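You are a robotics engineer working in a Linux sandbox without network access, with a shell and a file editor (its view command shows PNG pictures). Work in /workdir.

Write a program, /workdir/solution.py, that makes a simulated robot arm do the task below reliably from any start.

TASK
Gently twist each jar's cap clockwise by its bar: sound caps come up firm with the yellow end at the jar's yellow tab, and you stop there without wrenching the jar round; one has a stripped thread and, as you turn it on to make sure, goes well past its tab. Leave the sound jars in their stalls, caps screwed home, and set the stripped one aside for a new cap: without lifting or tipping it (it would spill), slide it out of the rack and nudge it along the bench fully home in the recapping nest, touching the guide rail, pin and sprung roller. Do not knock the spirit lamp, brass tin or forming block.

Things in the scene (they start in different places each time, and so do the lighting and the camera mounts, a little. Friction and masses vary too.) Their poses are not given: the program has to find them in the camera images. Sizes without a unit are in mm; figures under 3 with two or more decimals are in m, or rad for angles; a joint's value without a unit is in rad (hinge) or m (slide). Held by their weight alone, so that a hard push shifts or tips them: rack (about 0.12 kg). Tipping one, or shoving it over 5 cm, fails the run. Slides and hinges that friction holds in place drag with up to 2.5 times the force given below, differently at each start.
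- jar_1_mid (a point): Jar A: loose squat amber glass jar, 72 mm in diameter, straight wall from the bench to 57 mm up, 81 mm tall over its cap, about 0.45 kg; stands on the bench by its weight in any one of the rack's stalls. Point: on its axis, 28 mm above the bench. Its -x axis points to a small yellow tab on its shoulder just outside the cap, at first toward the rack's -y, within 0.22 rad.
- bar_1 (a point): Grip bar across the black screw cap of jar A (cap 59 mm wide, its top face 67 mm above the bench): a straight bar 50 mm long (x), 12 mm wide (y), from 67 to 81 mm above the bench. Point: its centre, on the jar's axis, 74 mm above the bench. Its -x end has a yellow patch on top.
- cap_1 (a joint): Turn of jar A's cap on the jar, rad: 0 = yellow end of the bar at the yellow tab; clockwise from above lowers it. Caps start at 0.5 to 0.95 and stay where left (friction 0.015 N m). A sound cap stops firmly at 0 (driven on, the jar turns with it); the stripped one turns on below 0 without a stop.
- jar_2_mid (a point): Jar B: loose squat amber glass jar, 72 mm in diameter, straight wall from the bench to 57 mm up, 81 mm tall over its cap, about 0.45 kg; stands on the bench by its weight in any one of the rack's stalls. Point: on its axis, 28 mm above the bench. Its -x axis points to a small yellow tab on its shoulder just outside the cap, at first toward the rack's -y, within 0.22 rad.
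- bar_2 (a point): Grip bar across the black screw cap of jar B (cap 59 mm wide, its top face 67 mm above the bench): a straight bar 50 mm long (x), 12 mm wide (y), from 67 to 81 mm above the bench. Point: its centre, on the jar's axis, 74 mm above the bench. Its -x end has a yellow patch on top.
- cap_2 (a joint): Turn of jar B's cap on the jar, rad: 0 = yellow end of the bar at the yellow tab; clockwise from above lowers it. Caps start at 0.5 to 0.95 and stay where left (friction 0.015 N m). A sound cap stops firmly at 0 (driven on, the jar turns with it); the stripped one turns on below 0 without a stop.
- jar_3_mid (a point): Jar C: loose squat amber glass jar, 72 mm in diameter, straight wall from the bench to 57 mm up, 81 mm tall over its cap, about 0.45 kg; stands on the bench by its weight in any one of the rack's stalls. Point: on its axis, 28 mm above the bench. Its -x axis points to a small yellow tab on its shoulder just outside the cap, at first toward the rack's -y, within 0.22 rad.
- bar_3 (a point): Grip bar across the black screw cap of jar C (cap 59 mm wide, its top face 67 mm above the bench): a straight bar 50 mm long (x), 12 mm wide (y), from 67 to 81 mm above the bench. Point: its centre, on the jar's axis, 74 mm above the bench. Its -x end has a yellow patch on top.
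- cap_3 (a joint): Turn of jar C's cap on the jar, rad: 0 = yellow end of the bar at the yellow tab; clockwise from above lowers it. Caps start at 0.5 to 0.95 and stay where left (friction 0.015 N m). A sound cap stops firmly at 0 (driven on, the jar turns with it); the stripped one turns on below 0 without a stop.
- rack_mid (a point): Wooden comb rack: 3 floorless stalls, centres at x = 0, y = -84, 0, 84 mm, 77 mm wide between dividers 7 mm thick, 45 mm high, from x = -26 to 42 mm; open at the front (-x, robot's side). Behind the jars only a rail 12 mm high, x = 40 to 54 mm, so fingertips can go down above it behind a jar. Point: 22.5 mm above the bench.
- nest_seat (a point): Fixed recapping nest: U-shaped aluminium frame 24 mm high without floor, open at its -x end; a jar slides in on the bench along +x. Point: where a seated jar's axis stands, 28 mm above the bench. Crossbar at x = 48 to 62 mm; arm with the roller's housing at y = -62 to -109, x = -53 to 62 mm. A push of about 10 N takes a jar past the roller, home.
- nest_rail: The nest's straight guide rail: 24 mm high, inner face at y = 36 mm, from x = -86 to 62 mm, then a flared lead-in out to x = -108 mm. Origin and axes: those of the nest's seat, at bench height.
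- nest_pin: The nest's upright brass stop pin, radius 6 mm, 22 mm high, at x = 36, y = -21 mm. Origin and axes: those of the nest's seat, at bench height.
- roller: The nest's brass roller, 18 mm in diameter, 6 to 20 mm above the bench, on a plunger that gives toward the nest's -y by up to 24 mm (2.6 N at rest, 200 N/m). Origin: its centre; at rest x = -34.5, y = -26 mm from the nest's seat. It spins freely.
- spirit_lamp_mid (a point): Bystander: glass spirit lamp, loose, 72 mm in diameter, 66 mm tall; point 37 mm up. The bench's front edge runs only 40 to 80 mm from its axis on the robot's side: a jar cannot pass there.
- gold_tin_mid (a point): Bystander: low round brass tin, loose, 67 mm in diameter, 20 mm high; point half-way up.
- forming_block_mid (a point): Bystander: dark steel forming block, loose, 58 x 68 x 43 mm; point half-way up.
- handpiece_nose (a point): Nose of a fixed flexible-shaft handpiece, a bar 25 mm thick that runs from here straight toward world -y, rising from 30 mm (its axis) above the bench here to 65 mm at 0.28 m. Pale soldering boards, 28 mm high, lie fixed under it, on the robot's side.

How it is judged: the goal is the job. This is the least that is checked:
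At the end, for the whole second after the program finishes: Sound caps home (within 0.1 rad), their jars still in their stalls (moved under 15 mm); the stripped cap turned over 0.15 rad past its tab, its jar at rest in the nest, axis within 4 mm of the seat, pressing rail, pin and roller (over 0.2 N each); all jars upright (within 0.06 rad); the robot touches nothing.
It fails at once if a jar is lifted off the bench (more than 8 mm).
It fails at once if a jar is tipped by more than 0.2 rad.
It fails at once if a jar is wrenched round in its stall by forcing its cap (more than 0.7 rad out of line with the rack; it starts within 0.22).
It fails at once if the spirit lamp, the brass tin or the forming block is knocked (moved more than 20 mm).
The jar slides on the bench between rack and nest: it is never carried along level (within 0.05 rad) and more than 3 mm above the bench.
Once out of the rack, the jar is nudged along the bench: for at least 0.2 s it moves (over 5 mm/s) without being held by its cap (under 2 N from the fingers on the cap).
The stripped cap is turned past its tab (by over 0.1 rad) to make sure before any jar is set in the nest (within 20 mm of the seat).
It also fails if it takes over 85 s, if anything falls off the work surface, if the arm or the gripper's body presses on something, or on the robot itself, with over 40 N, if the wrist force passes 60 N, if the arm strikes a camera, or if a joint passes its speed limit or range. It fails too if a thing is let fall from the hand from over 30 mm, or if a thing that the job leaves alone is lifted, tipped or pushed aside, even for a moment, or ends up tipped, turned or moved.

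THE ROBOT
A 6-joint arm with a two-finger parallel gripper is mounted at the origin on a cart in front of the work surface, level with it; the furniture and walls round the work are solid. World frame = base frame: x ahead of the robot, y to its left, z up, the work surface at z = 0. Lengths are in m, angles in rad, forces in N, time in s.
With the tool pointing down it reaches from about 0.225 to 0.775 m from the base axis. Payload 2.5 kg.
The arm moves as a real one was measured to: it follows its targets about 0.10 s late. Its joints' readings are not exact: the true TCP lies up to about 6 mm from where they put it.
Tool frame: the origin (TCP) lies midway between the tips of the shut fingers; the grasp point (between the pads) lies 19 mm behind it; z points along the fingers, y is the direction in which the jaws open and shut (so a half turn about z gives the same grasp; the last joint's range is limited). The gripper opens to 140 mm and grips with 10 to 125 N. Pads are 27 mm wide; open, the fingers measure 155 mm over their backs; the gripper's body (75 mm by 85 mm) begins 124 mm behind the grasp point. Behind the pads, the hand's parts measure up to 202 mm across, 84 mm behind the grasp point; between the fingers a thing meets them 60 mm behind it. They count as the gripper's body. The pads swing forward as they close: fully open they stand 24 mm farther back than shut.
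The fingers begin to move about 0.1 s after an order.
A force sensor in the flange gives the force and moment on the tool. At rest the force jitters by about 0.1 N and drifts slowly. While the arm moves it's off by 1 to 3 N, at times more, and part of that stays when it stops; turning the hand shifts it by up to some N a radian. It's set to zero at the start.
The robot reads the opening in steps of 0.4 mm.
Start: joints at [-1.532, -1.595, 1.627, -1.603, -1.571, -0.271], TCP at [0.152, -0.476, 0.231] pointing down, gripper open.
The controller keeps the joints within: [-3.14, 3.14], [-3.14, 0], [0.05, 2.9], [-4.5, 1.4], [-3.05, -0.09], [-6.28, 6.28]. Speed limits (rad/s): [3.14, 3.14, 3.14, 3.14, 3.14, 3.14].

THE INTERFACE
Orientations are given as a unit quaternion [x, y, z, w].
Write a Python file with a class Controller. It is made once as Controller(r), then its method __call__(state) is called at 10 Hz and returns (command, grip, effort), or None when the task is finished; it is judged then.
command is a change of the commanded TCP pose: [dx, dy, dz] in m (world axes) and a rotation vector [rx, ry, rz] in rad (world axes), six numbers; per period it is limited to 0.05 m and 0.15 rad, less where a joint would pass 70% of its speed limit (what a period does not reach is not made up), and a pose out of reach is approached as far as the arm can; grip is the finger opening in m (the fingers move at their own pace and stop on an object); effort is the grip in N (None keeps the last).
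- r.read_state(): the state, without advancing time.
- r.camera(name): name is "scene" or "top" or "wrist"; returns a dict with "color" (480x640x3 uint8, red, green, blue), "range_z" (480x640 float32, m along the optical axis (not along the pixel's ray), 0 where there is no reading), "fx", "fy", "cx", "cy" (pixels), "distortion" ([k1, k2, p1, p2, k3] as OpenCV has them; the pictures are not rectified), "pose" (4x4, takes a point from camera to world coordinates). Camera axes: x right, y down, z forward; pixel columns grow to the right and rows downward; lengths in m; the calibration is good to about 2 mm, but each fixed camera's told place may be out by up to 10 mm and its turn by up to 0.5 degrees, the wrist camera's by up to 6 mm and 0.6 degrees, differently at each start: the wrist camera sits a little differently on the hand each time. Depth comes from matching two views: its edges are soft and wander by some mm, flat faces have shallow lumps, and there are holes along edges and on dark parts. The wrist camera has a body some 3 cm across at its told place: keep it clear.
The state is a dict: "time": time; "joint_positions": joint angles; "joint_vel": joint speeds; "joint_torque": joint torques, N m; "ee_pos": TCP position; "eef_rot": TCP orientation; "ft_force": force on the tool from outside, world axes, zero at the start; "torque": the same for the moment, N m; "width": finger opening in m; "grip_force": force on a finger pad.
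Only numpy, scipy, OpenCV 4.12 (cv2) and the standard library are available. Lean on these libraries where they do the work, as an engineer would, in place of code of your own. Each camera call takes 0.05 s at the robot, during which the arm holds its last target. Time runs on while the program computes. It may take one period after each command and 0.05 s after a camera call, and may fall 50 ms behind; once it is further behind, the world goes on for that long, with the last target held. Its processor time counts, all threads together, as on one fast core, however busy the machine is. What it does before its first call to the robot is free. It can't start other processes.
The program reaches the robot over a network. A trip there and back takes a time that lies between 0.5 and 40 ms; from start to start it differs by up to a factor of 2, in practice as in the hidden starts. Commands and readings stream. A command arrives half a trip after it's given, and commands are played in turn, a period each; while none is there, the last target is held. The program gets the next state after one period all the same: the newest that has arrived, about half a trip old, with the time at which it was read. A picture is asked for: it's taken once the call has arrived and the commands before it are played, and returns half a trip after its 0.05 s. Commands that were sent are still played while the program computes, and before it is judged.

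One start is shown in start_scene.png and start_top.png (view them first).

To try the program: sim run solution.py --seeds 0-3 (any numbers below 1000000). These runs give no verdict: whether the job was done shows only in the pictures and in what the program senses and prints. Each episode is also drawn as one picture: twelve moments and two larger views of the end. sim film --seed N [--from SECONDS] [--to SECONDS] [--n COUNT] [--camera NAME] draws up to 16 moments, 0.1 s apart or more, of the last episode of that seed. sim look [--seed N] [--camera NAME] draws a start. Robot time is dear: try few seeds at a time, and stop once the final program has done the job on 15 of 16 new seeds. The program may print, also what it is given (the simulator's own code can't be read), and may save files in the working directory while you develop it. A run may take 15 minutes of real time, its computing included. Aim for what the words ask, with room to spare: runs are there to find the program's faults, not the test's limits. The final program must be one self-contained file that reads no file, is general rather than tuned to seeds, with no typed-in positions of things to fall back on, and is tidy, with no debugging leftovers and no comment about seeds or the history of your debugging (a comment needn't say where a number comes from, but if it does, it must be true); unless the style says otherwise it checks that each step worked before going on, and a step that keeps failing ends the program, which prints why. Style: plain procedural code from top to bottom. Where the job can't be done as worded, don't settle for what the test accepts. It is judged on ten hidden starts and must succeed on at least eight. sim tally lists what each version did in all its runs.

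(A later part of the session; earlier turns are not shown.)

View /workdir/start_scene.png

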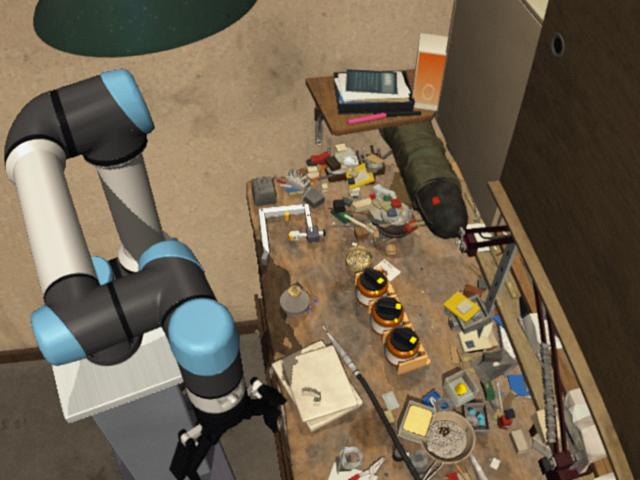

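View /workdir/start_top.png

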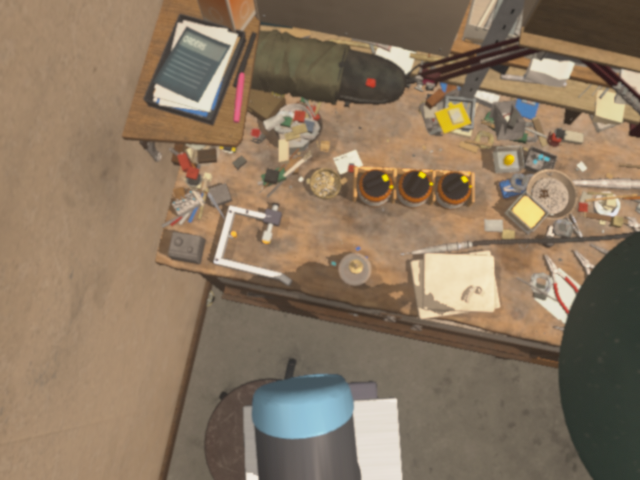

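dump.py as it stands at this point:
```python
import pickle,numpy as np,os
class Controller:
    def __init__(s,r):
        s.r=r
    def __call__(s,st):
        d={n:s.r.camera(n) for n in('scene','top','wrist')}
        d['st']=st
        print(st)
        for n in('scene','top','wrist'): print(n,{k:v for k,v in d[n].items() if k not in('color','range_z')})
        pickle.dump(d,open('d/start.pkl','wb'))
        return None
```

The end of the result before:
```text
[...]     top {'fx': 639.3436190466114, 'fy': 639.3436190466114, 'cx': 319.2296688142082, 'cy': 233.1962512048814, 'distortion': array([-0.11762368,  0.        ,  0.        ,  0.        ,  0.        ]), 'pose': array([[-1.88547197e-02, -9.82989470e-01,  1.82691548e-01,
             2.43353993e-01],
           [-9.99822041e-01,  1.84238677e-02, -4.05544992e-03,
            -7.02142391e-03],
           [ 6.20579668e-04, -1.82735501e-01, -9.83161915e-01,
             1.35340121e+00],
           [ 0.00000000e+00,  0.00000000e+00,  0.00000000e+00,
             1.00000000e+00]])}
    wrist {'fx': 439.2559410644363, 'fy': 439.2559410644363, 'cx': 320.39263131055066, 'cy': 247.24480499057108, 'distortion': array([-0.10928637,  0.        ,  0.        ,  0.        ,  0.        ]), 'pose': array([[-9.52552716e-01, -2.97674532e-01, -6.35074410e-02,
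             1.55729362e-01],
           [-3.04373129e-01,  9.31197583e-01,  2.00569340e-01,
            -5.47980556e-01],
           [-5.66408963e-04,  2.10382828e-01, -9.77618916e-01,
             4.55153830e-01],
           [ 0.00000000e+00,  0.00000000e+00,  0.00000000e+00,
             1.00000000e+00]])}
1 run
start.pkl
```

```bash
cd /workdir; cat > vis.py <<'E'
import pickle,numpy as np,cv2
def cloud(c):
    K=np.array([[c['fx'],0,c['cx']],[0,c['fy'],c['cy']],[0,0,1]])
    u,v=np.meshgrid(np.arange(640.),np.arange(480.))
    n=cv2.undistortPoints(np.dstack([u,v]).reshape(-1,1,2),K,c['distortion']).reshape(480,640,2)
    z=c['range_z'][...,None]
    return np.dstack([n*z,z])@c['pose'][:3,:3].T+c['pose'][:3,3]
def ortho(c,z,x0=.25,x1=.8,y0=-.35,y1=.45,res=.001):
    K=np.array([[c['fx'],0,c['cx']],[0,c['fy'],c['cy']],[0,0,1]])
    X,Y=np.meshgrid(np.arange(x1,x0,-res),np.arange(y1,y0,-res),indexing='ij')
    P=(np.dstack([X,Y,X*0+z])-c['pose'][:3,3])@c['pose'][:3,:3]
    n=P[...,:2]/P[...,2:]; n=n*(1+c['distortion'][0]*(n**2).sum(-1,keepdims=True))
    u=(n[...,0]*c['fx']+c['cx']).astype('f4');v=(n[...,1]*c['fy']+c['cy']).astype('f4')
    return cv2.remap(c['color'],u,v,cv2.INTER_CUBIC)[...,::-1].copy()
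def hmap(c,lo=-.01,hi=.1):
    P=cloud(c);h=cv2.applyColorMap((np.clip((P[...,2]-lo)/(hi-lo),0,1)*255).astype('u1'),cv2.COLORMAP_TURBO)
    h[c['range_z']==0]=0
    return h
E
python3 -c "
from vis import *
d=pickle.load(open('d/start.pkl','rb'))
o=ortho(d['top'],.02,res=.000625)
for i,x in enumerate(np.arange(.8,.25,-.05)): cv2.putText(o,'%.2f'%x,(0,i*80+5),0,.5,(0,255,0)); cv2.line(o,(0,i*80),(1280,i*80),(0,255,0))
for i,y in enumerate(np.arange(.45,-.35,-.05)): cv2.putText(o,'%.2f'%y,(i*80,870),0,.5,(0,255,0)); cv2.line(o,(i*80,0),(i*80,900),(0,255,0))
cv2.imwrite('m.png',np.vstack([o[:,:1280],np.hstack([hmap(d['top']),hmap(d['scene'])])]))
from scipy.spatial.transform import Rotation as R
s=d['st'];Rt=R.from_quat(s['eef_rot']).as_matrix();p=d['wrist']['pose']
print(Rt,Rt.T@p[:3,:3],Rt.T@(p[:3,3]-s['ee_pos']))
"
```

View /workdir/m.png

```text
[[ 3.04857046e-01 -9.52398121e-01 -3.06733506e-06]
 [-9.52398121e-01 -3.04857046e-01 -1.58029507e-05]
 [ 1.41156018e-05  7.73896500e-06 -1.00000000e+00]] [[-5.08019391e-04 -9.77616037e-01 -2.10396353e-01]
 [ 9.99999706e-01 -3.75850734e-04 -6.68174777e-04]
 [ 5.74140754e-04 -2.10396631e-01  9.77615941e-01]] [ 0.06936158  0.01874659 -0.22395264]
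```

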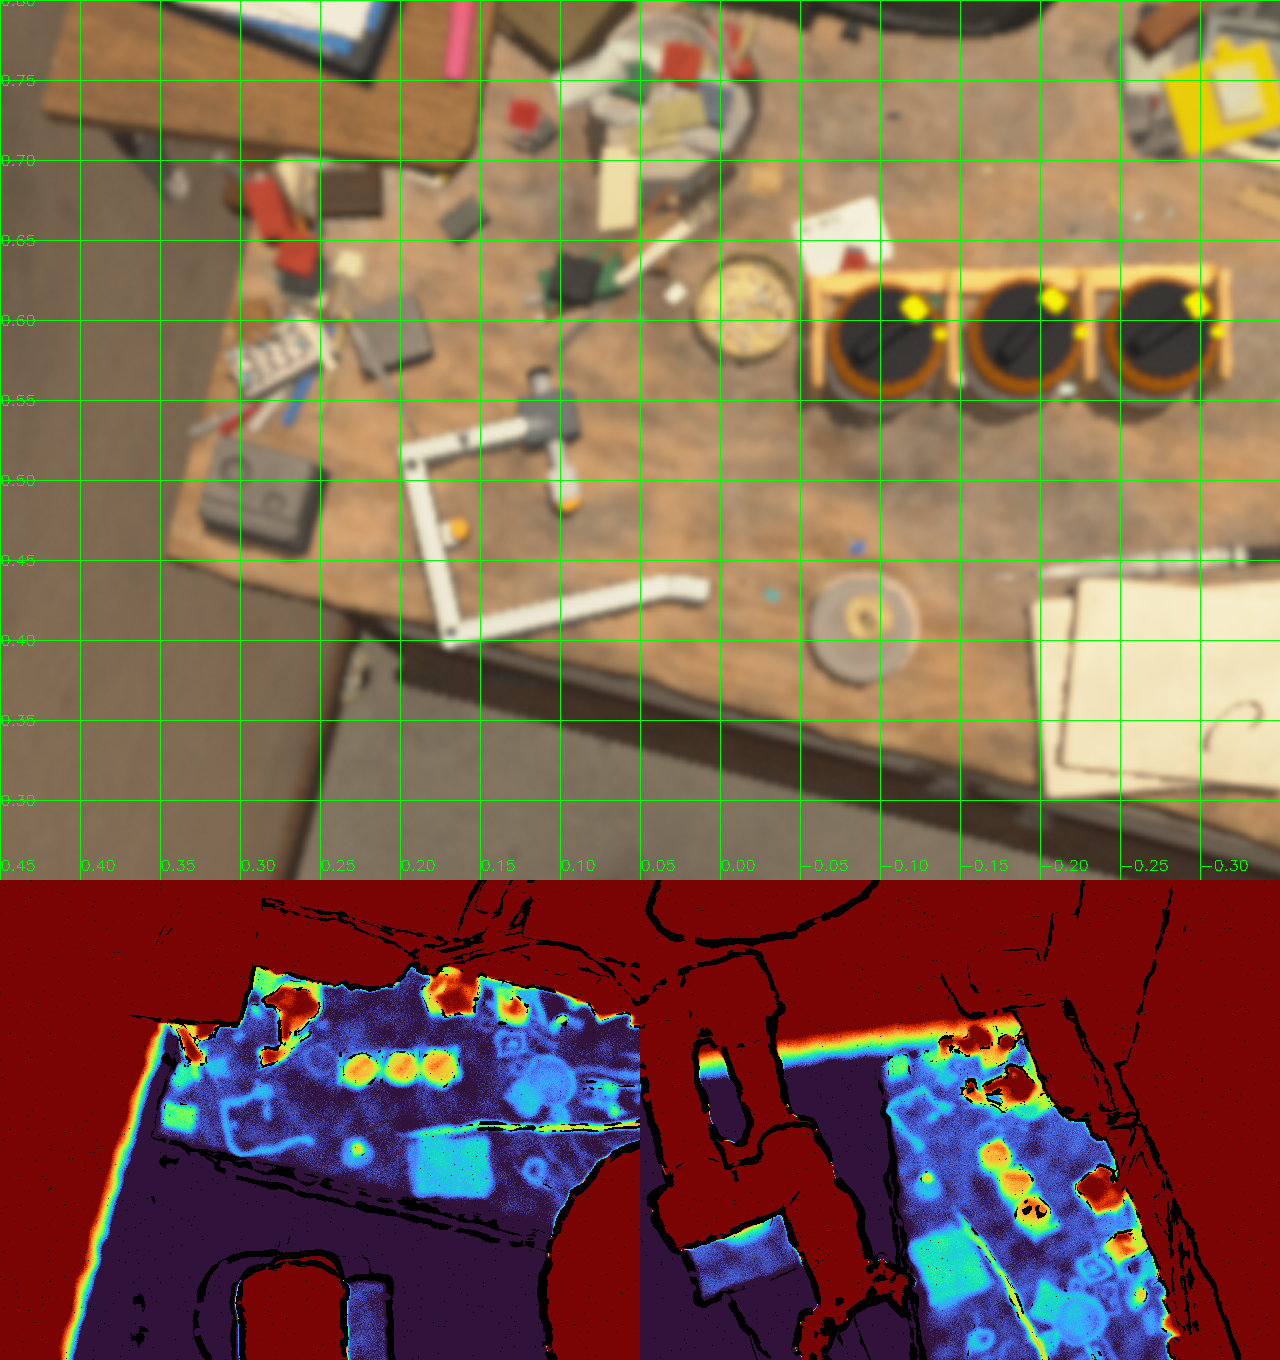

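```bash
cd /workdir; cat > survey.py <<'E'
import pickle,numpy as np,os,time
from scipy.spatial.transform import Rotation as R
def down(yaw): return R.from_euler('z',yaw)*R.from_euler('x',np.pi)
class Controller:
    def __init__(s,r):
        s.r=r; s.g=s.job(); next(s.g)
    def __call__(s,st):
        try: return s.g.send(st)
        except StopIteration: return None
    def move(s,p,yaw,w,v=.25,om=1.2):
        p0,y0=s.p.copy(),s.yaw; p=np.array(p)
        n=int(np.ceil(15*max(np.linalg.norm(p-p0)/v,abs(yaw-y0)/om,.2)))
        for i in range(1,n+6):
            t=min(i/n,1);t=t*t*(3-2*t)
            q,y=p0+(p-p0)*t,y0+(yaw-y0)*t
            s.st=yield (np.r_[q-s.p,0,0,y-s.yaw],w,20)
            s.p,s.yaw=q,y
            s.log.append((s.st,q,y))
    def job(s):
        s.st=yield
        s.log=[]
        s.p=s.st['ee_pos'].copy(); M=R.from_quat(s.st['eef_rot']).as_matrix(); s.yaw=np.arctan2(M[1,0],M[0,0])
        out={'top':s.r.camera('top'),'scene':s.r.camera('scene'),'w0':s.r.camera('wrist'),'st0':s.st,'v':[]}
        for p,yaw,w in [((.57,-.19,.16),-1.2,.04),((.58,-.19,.12),-.6,.04),((.58,-.19,.12),-1.57,.03),((.58,-.19,.12),-3.14,.0),((.55,-.26,.16),-3.14,.0),((.53,-.07,.16),-3.14,.0),((.50,.11,.16),-3.14,.0),((.47,.07,.14),-4.71,.04)]:
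            yield from s.move(p,yaw,w)
            c=s.r.camera('wrist'); out['v'].append((c,s.st))
            print(round(s.st['time'],2),(s.st['ee_pos']-s.p).round(5),s.st['joint_positions'].round(2),s.st['width'],s.st['ft_force'].round(2),s.st['torque'].round(3))
        out['log']=s.log
        pickle.dump(out,open('d/s%d.pkl'%len([f for f in os.listdir('d') if f[1].isdigit()]),'wb'))
E
sim run survey.py --seeds 1; sim run survey.py --seeds 4;  ls d pics
```

```text
seed 1: ran (17.97 s)
  peaks (forces smoothed over 0.04 s; joint_speed as a share of its limit): {'wrist_N': 1.3, 'joint_speed': 0.37}
  printed:
    3.76 [ 0.e+00  1.e-05 -1.e-05] [-0.55 -1.33  1.52 -1.76 -1.57  0.65] 0.040068 [-0.24  0.13 -0.07] [ 0.002  0.016 -0.003]
    5.11 [-0.e+00  1.e-05 -1.e-05] [-0.54 -1.29  1.57 -1.85 -1.57  0.06] 0.040068 [2.22 3.21 0.65] [0.007 0.007 0.063]
    6.96 [1.e-05 1.e-05 0.e+00] [-0.54 -1.29  1.57 -1.85 -1.57  1.03] 0.029862000000000003 [-1.36 -0.37  0.46] [-0.02   0.035 -0.023]
    9.51 [ 0.e+00  1.e-05 -1.e-05] [-0.54 -1.29  1.57 -1.85 -1.57  2.6 ] 0.0 [-8.89  2.69  0.42] [-0.003  0.05   0.01 ]
    10.66 [-0.e+00  1.e-05 -2.e-05] [-0.66 -1.31  1.49 -1.75 -1.57  2.48] 0.0 [-8.58  3.43 -0.  ] [ 0.024  0.06  -0.015]
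    12.41 [-0.e+00  1.e-05 -1.e-05] [-0.38 -1.49  1.7  -1.78 -1.57  2.76] 0.0 [-8.81  2.2   0.14] [0.012 0.056 0.01 ]
    14.07 [-0.e+00  1.e-05 -1.e-05] [-0.05 -1.54  1.76 -1.79 -1.57  3.09] 0.0 [-8.71  2.58 -0.16] [0.005 0.049 0.   ]
    16.62 [ 0.  0. -0.] [-0.14 -1.62  1.89 -1.84 -1.57  4.57] 0.040068 [-5.07 10.76  0.27] [0.048 0.036 0.137]
seed 1 drawn, picture: /workdir/pics/film_2_1.png
1 run
seed 4: ran (17.97 s)
  peaks (forces smoothed over 0.04 s; joint_speed as a share of its limit): {'wrist_N': 1.3, 'joint_speed': 0.37}
  printed:
    3.75 [-1.e-05 -1.e-05 -0.e+00] [-0.55 -1.33  1.52 -1.76 -1.57  0.65] 0.040068 [ 0.63 -0.18  0.42] [-0.008  0.013 -0.   ]
    5.11 [-0.e+00 -1.e-05 -0.e+00] [-0.54 -1.29  1.57 -1.85 -1.57  0.06] 0.040068 [ 2.16 -1.38  0.49] [-0.043 -0.046  0.026]
    6.96 [-1.e-05 -1.e-05 -1.e-05] [-0.54 -1.29  1.57 -1.85 -1.57  1.03] 0.029862000000000003 [-0.47  1.18  0.63] [ 0.041  0.032 -0.001]
    9.51 [-0.e+00 -1.e-05 -0.e+00] [-0.54 -1.29  1.57 -1.85 -1.57  2.6 ] 0.0 [2.27 6.55 0.71] [ 0.204 -0.056  0.055]
    10.66 [ 0.e+00 -1.e-05  1.e-05] [-0.66 -1.31  1.49 -1.75 -1.57  2.48] 0.0 [ 2.45  6.64 -0.09] [ 0.201 -0.056  0.051]
    12.41 [-0.e+00  0.e+00  1.e-05] [-0.38 -1.49  1.7  -1.78 -1.57  2.76] 0.0 [2.74 6.06 0.13] [ 0.181 -0.073  0.042]
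    14.06 [-0.  0. -0.] [-0.05 -1.54  1.76 -1.79 -1.57  3.09] 0.0 [ 2.35  6.25 -0.27] [ 0.165 -0.047  0.05 ]
    16.61 [0.e+00 0.e+00 1.e-05] [-0.14 -1.62  1.89 -1.84 -1.57  4.57] 0.040068 [7.38 3.88 0.02] [ 0.113 -0.197  0.1  ]
seed 4 drawn, picture: /workdir/pics/film_3_4.png
1 run
d:
s0.pkl
s1.pkl
start.pkl

pics:
film_2_1.png
film_3_4.png
look_1.png
look_2.png
look_3.png
look_4.png
look_5.png
look_6.png
look_7.png
```

```bash
cd /workdir; python3 -c "
from vis import *
from scipy.spatial.transform import Rotation as R
for k in (0,1):
  d=pickle.load(open(f'd/s{k}.pkl','rb'))
  V=[c for c,s in d['v']]
  rows=[np.hstack([np.hstack([c['color'][...,::-1],hmap(c,-.01,.13)]) for c in V[i:i+2]]) for i in (0,2,4,6)]
  cv2.imwrite(f'm{k}.png',np.vstack(rows))
  c,s=d['v'][0];Rt=R.from_quat(s['eef_rot']).as_matrix();p=c['pose']
  print(Rt.T@p[:3,:3],Rt.T@(p[:3,3]-s['ee_pos']),c['fx'],c['cx'],c['cy'])
"
```

View /workdir/m0.png

View /workdir/m1.png

View /workdir/pics/film_2_1.png

```text
[[-5.18745732e-04 -9.77618282e-01 -2.10385895e-01]
 [ 9.99999695e-01 -3.84359133e-04 -6.79651359e-04]
 [ 5.83575854e-04 -2.10386183e-01  9.77618184e-01]] [ 0.06936351  0.01875129 -0.22395989] 439.2559410644363 320.39263131055066 247.24480499057108
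[[-4.83286515e-04 -9.77621467e-01 -2.10371181e-01]
 [ 9.99999724e-01 -3.53672425e-04 -6.53742713e-04]
 [ 5.64710424e-04 -2.10371438e-01  9.77621368e-01]] [ 0.06935551  0.01873852 -0.22395823] 439.2559410644363 320.39263131055066 247.24480499057108
```

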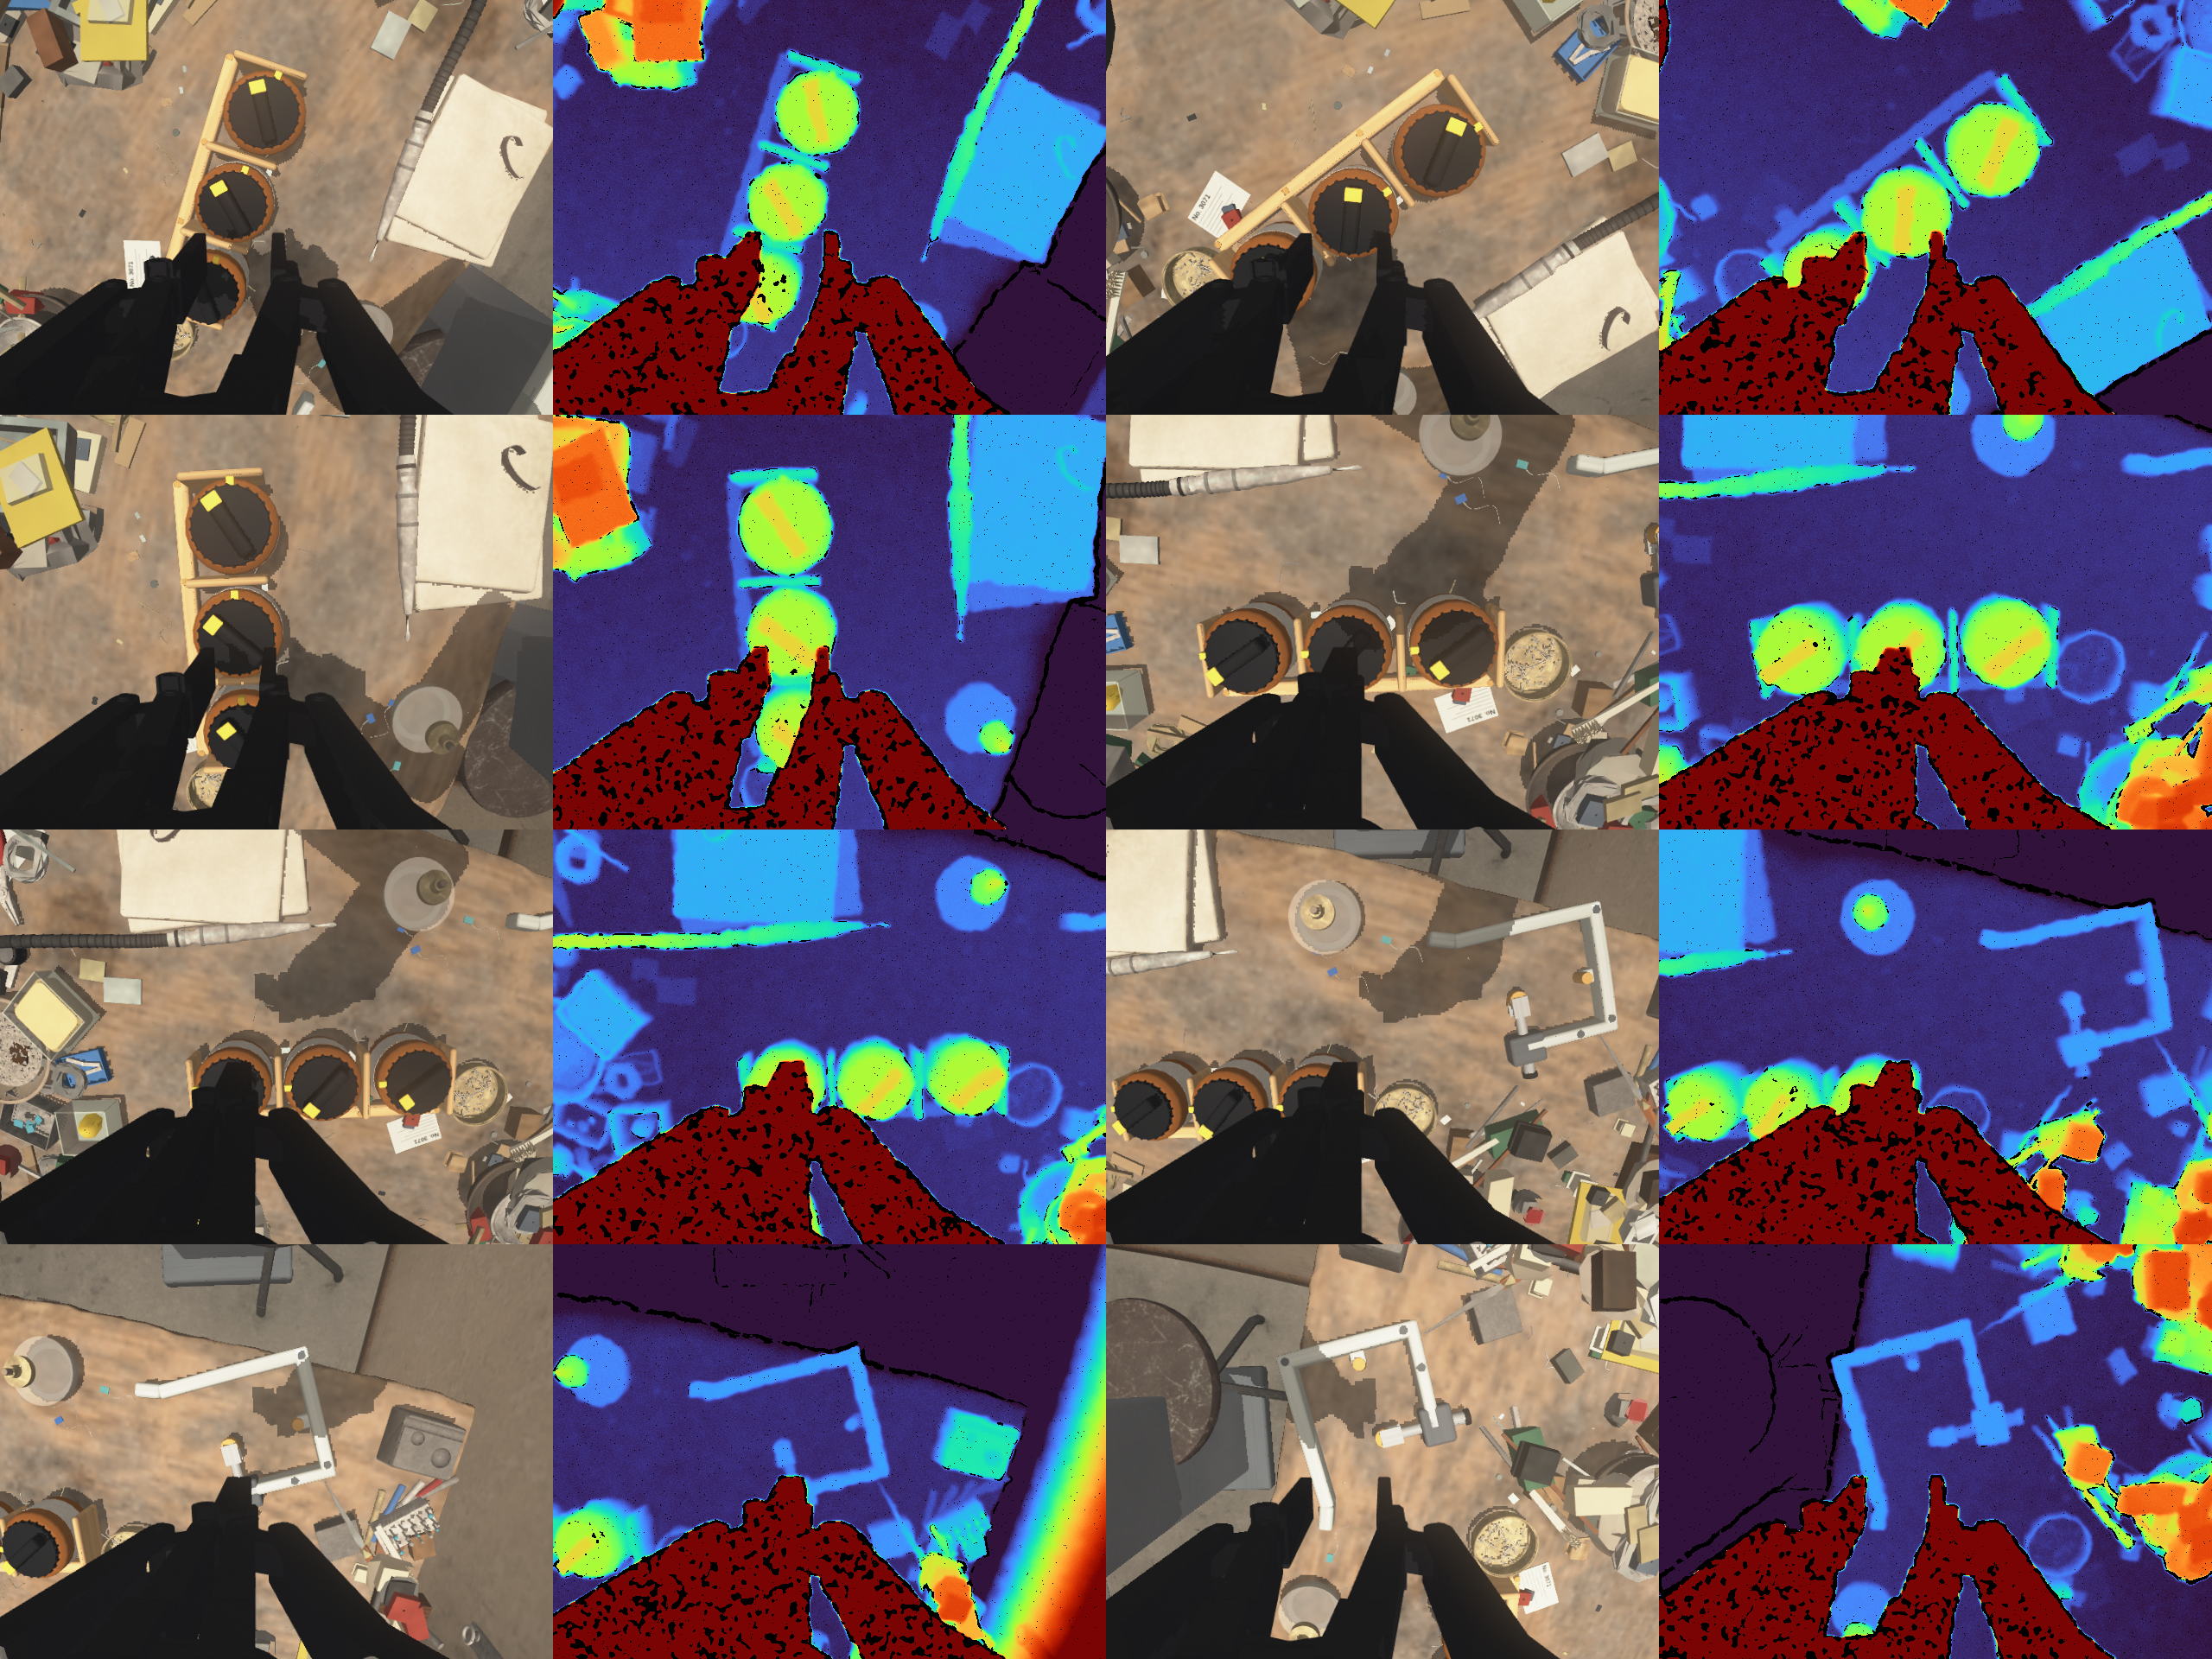

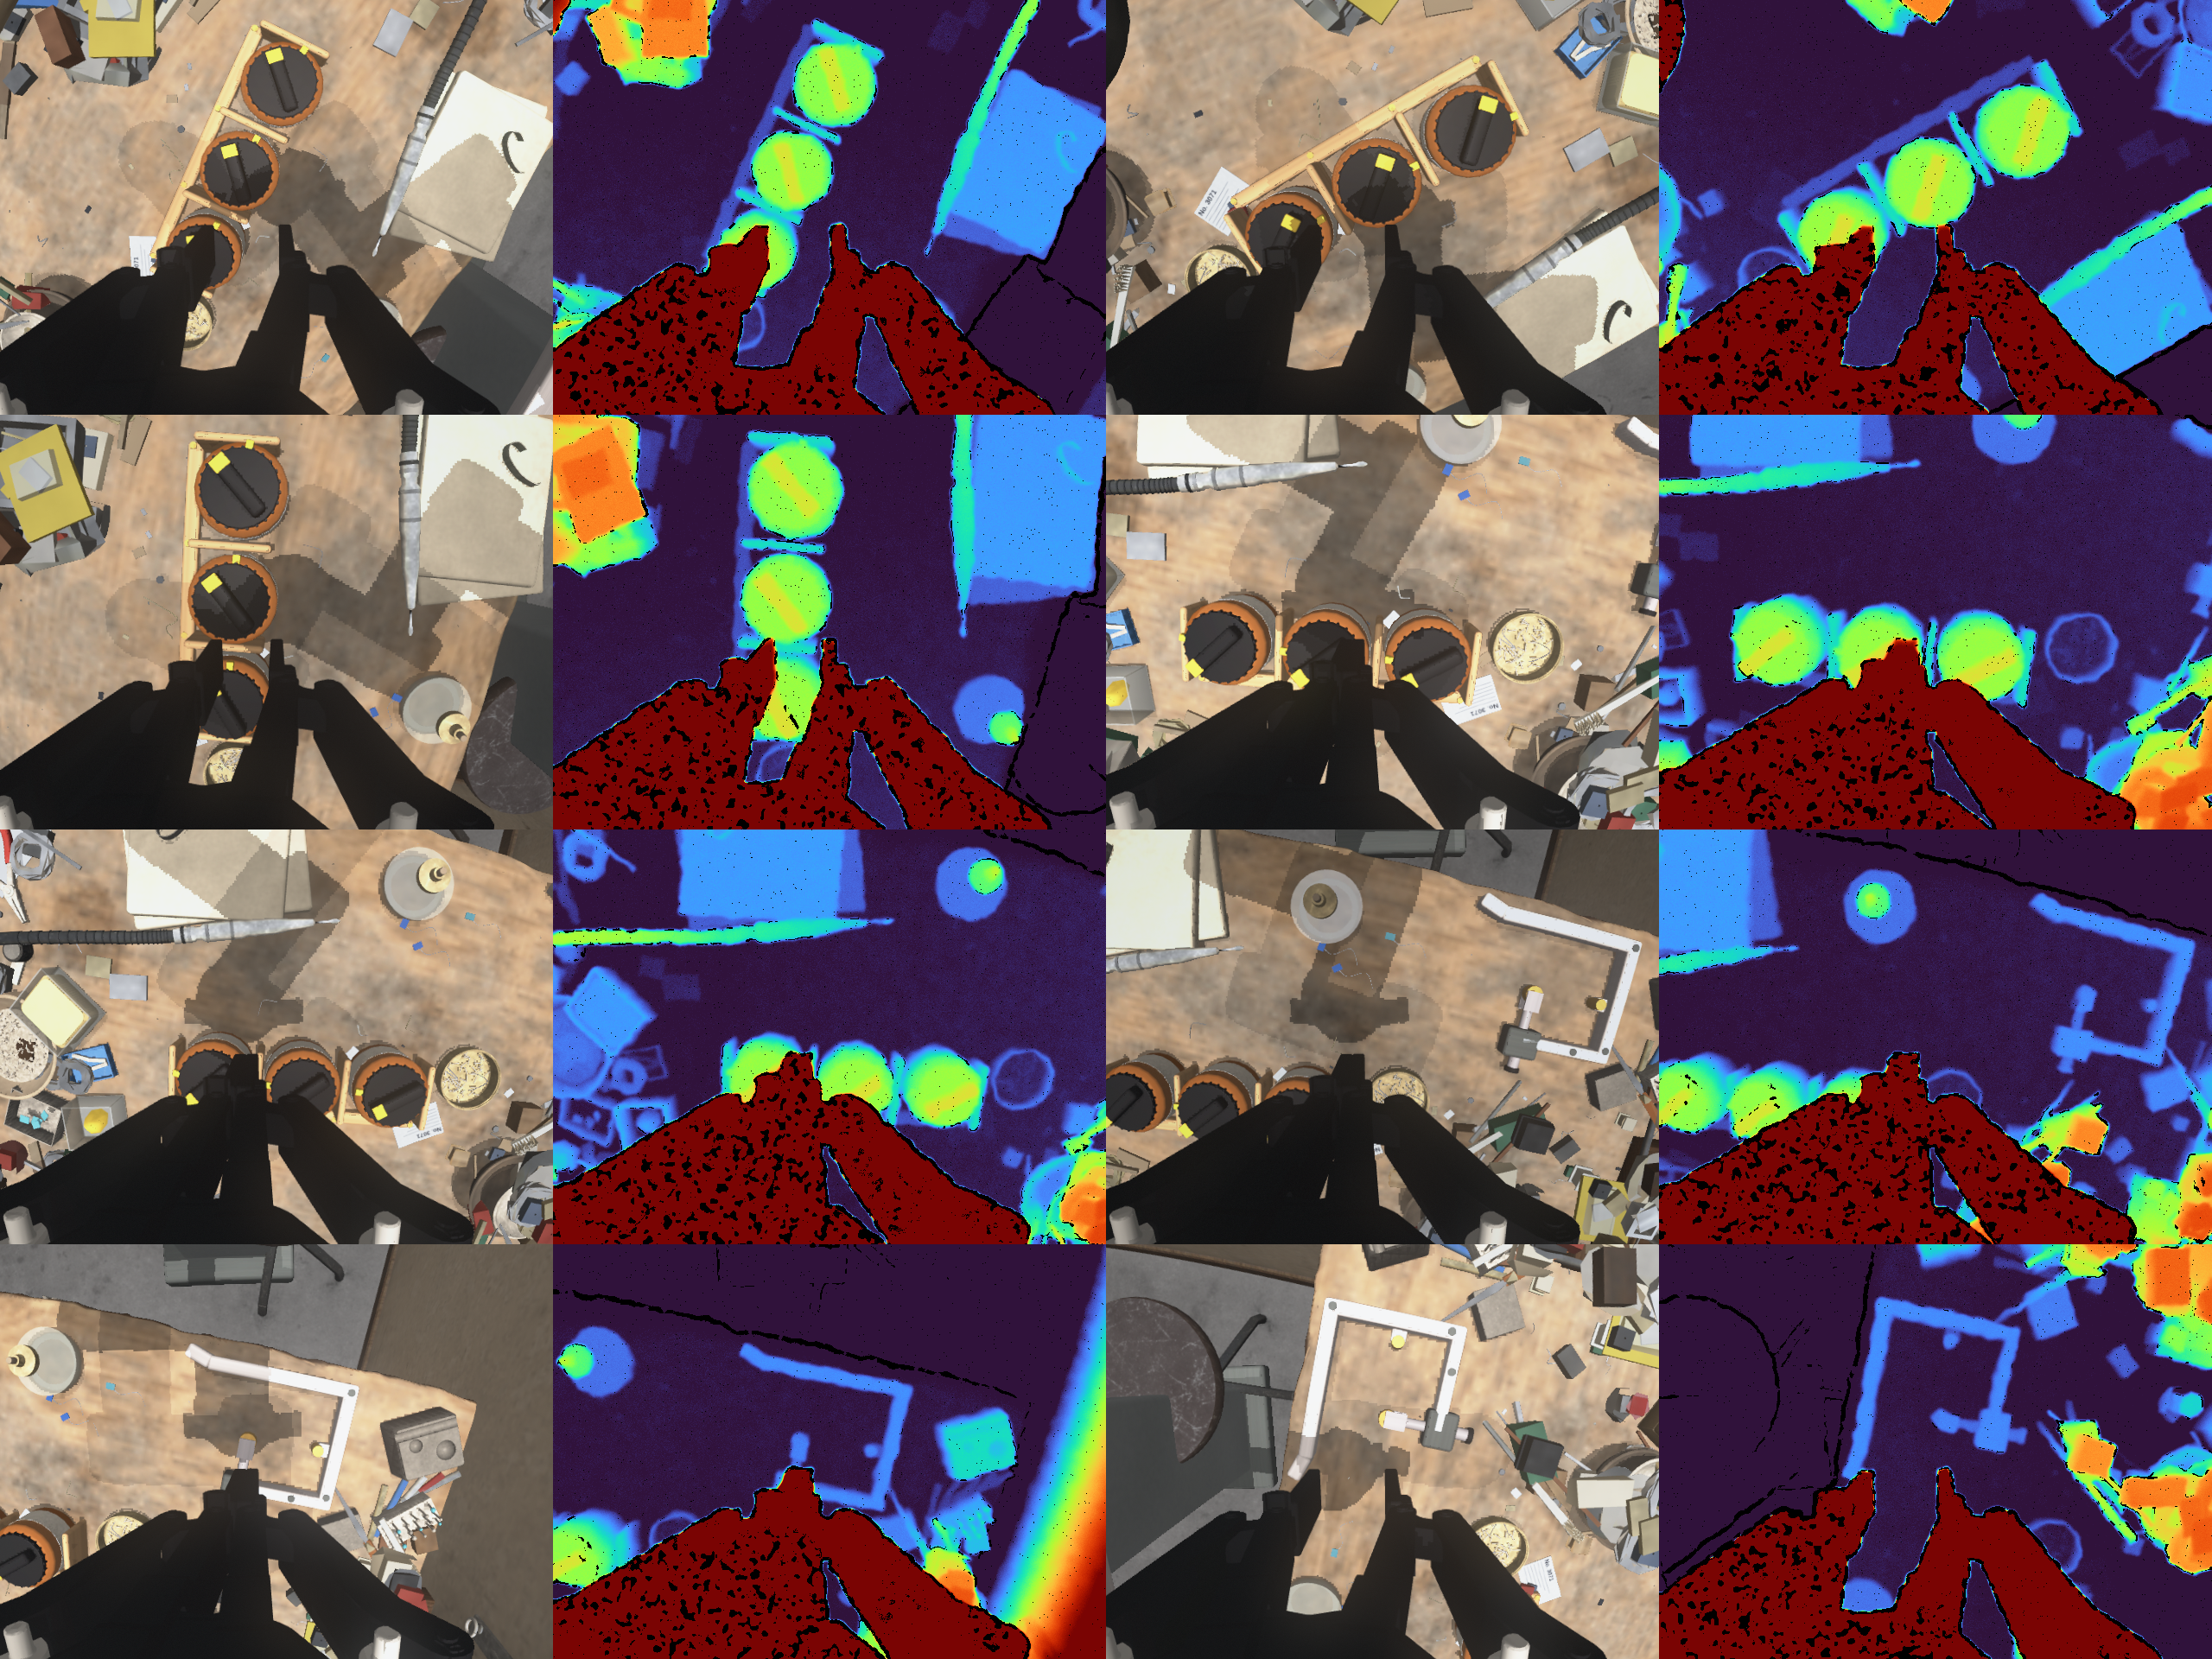

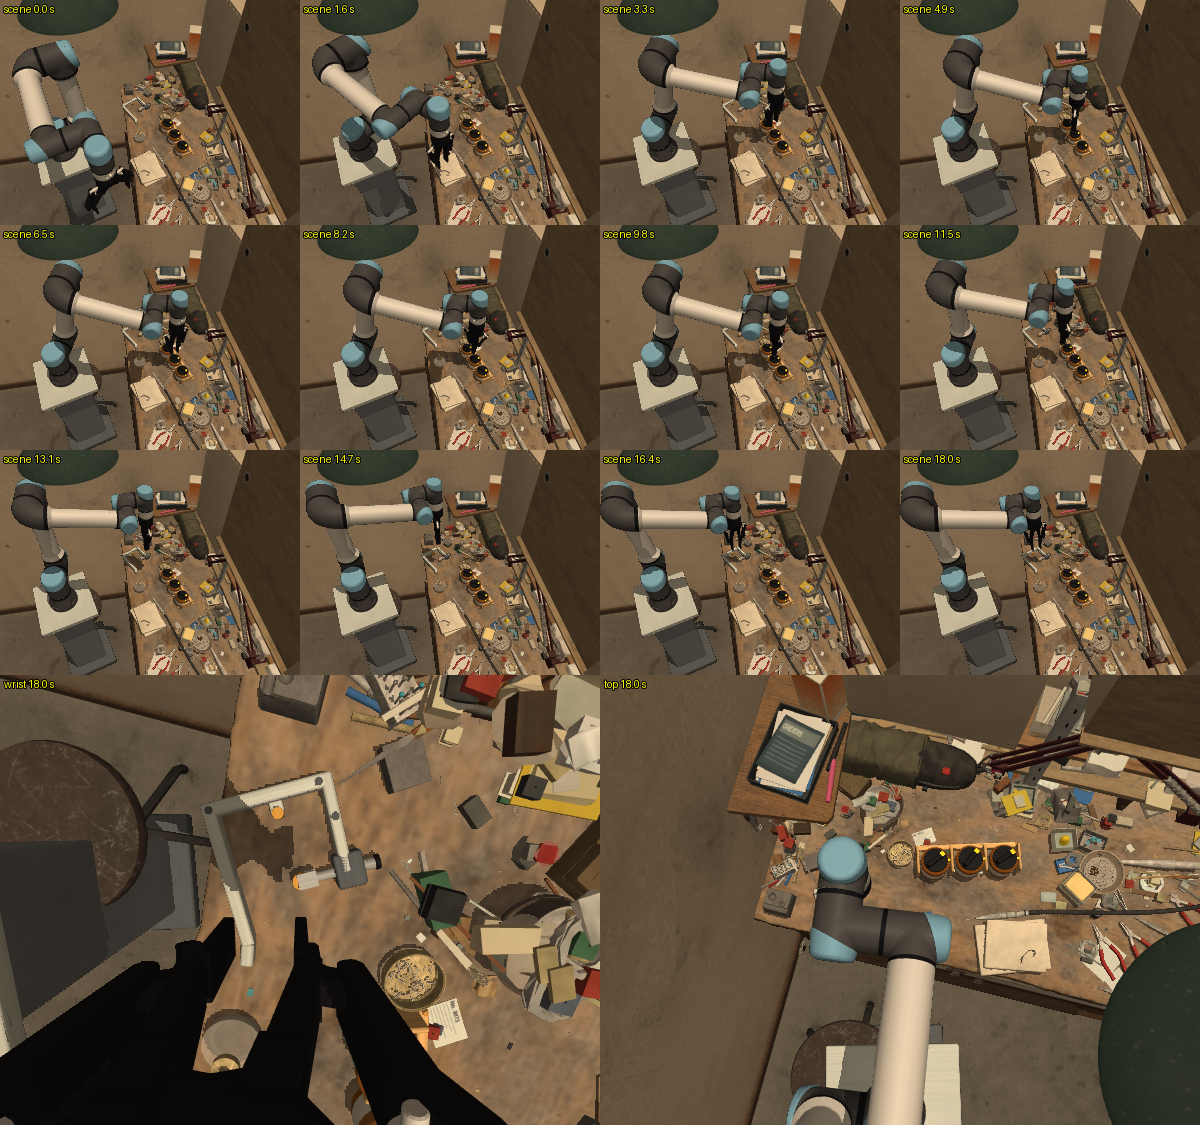

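```bash
cd /workdir; python3 -c "
from vis import *
rows=[]
for k in (0,1):
  d=pickle.load(open(f'd/s{k}.pkl','rb'))
  c=d['v'][1][0]
  z=lambda im:cv2.resize(im,None,fx=3,fy=3,interpolation=cv2.INTER_NEAREST)
  w=d['w0']['color'][...,::-1]
  g=lambda im:(255*(im/255.)**.5).astype('u1')
  rows.append(np.hstack([z(c['color'][90:310,230:470,::-1]),z(hmap(c,.04,.09)[90:310,230:470]),z(g(w[220:440,70:180])),z(g(w[220:440,390:500]))]))
  hsv=cv2.cvtColor(c['color'],cv2.COLOR_RGB2HSV)
  for c,s in d['v']:
    P=cloud(c);m=(abs(P[...,2])<.012)&(c['range_z']>0);Q=P[m]
    for it in range(4):
      co=np.linalg.lstsq(np.c_[Q[:,:2]-s['ee_pos'][:2],np.ones(len(Q))],Q[:,2],rcond=None)[0];e=Q[:,2]-np.c_[Q[:,:2]-s['ee_pos'][:2],np.ones(len(Q))]@co;Q=Q[abs(e)<2*e.std()]
    h=P[...,2]-((P[...,:2]-s['ee_pos'][:2])@co[:2]+co[2])
    print(co.round(4),e.std().round(5),np.median(h[(h>.063)&(h<.072)]).round(4),np.median(h[(h>.076)&(h<.086)]).round(4))
cv2.imwrite('m.png',np.vstack(rows))
"
```

View /workdir/m.png

```text
[-0.0038  0.0122 -0.0053] 0.00079 0.0673 0.081
[-0.0072  0.0124 -0.005 ] 0.00081 0.0672 0.081
[-0.002   0.0115 -0.005 ] 0.00074 0.0673 0.0813
[-0.0002  0.0045 -0.0048] 0.00079 0.0672 0.0808
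[ 0.0016  0.0042 -0.005 ] 0.00097 0.0672 0.0805
[-0.      0.0034 -0.0051] 0.00088 0.0672 0.0809
[ 0.0004  0.0015 -0.0052] 0.001 0.0672 0.0808
[-0.0103  0.0001 -0.005 ] 0.00085 0.0671 0.0809
[-0.0042  0.0109 -0.0092] 0.0008 0.0668 0.0806
[-0.0072  0.0107 -0.009 ] 0.00083 0.0668 0.0806
[-0.0026  0.0109 -0.0092] 0.00077 0.067 0.0809
[ 0.0007  0.0048 -0.009 ] 0.00084 0.067 0.0806
[ 0.0032  0.0039 -0.0089] 0.00116 0.0668 0.0803
[ 0.0006  0.0038 -0.0091] 0.0009 0.0668 0.0803
[ 0.0022  0.0026 -0.009 ] 0.00113 0.0667 0.0807
[-0.0077 -0.0006 -0.0092] 0.00091 0.0668 0.0813
```

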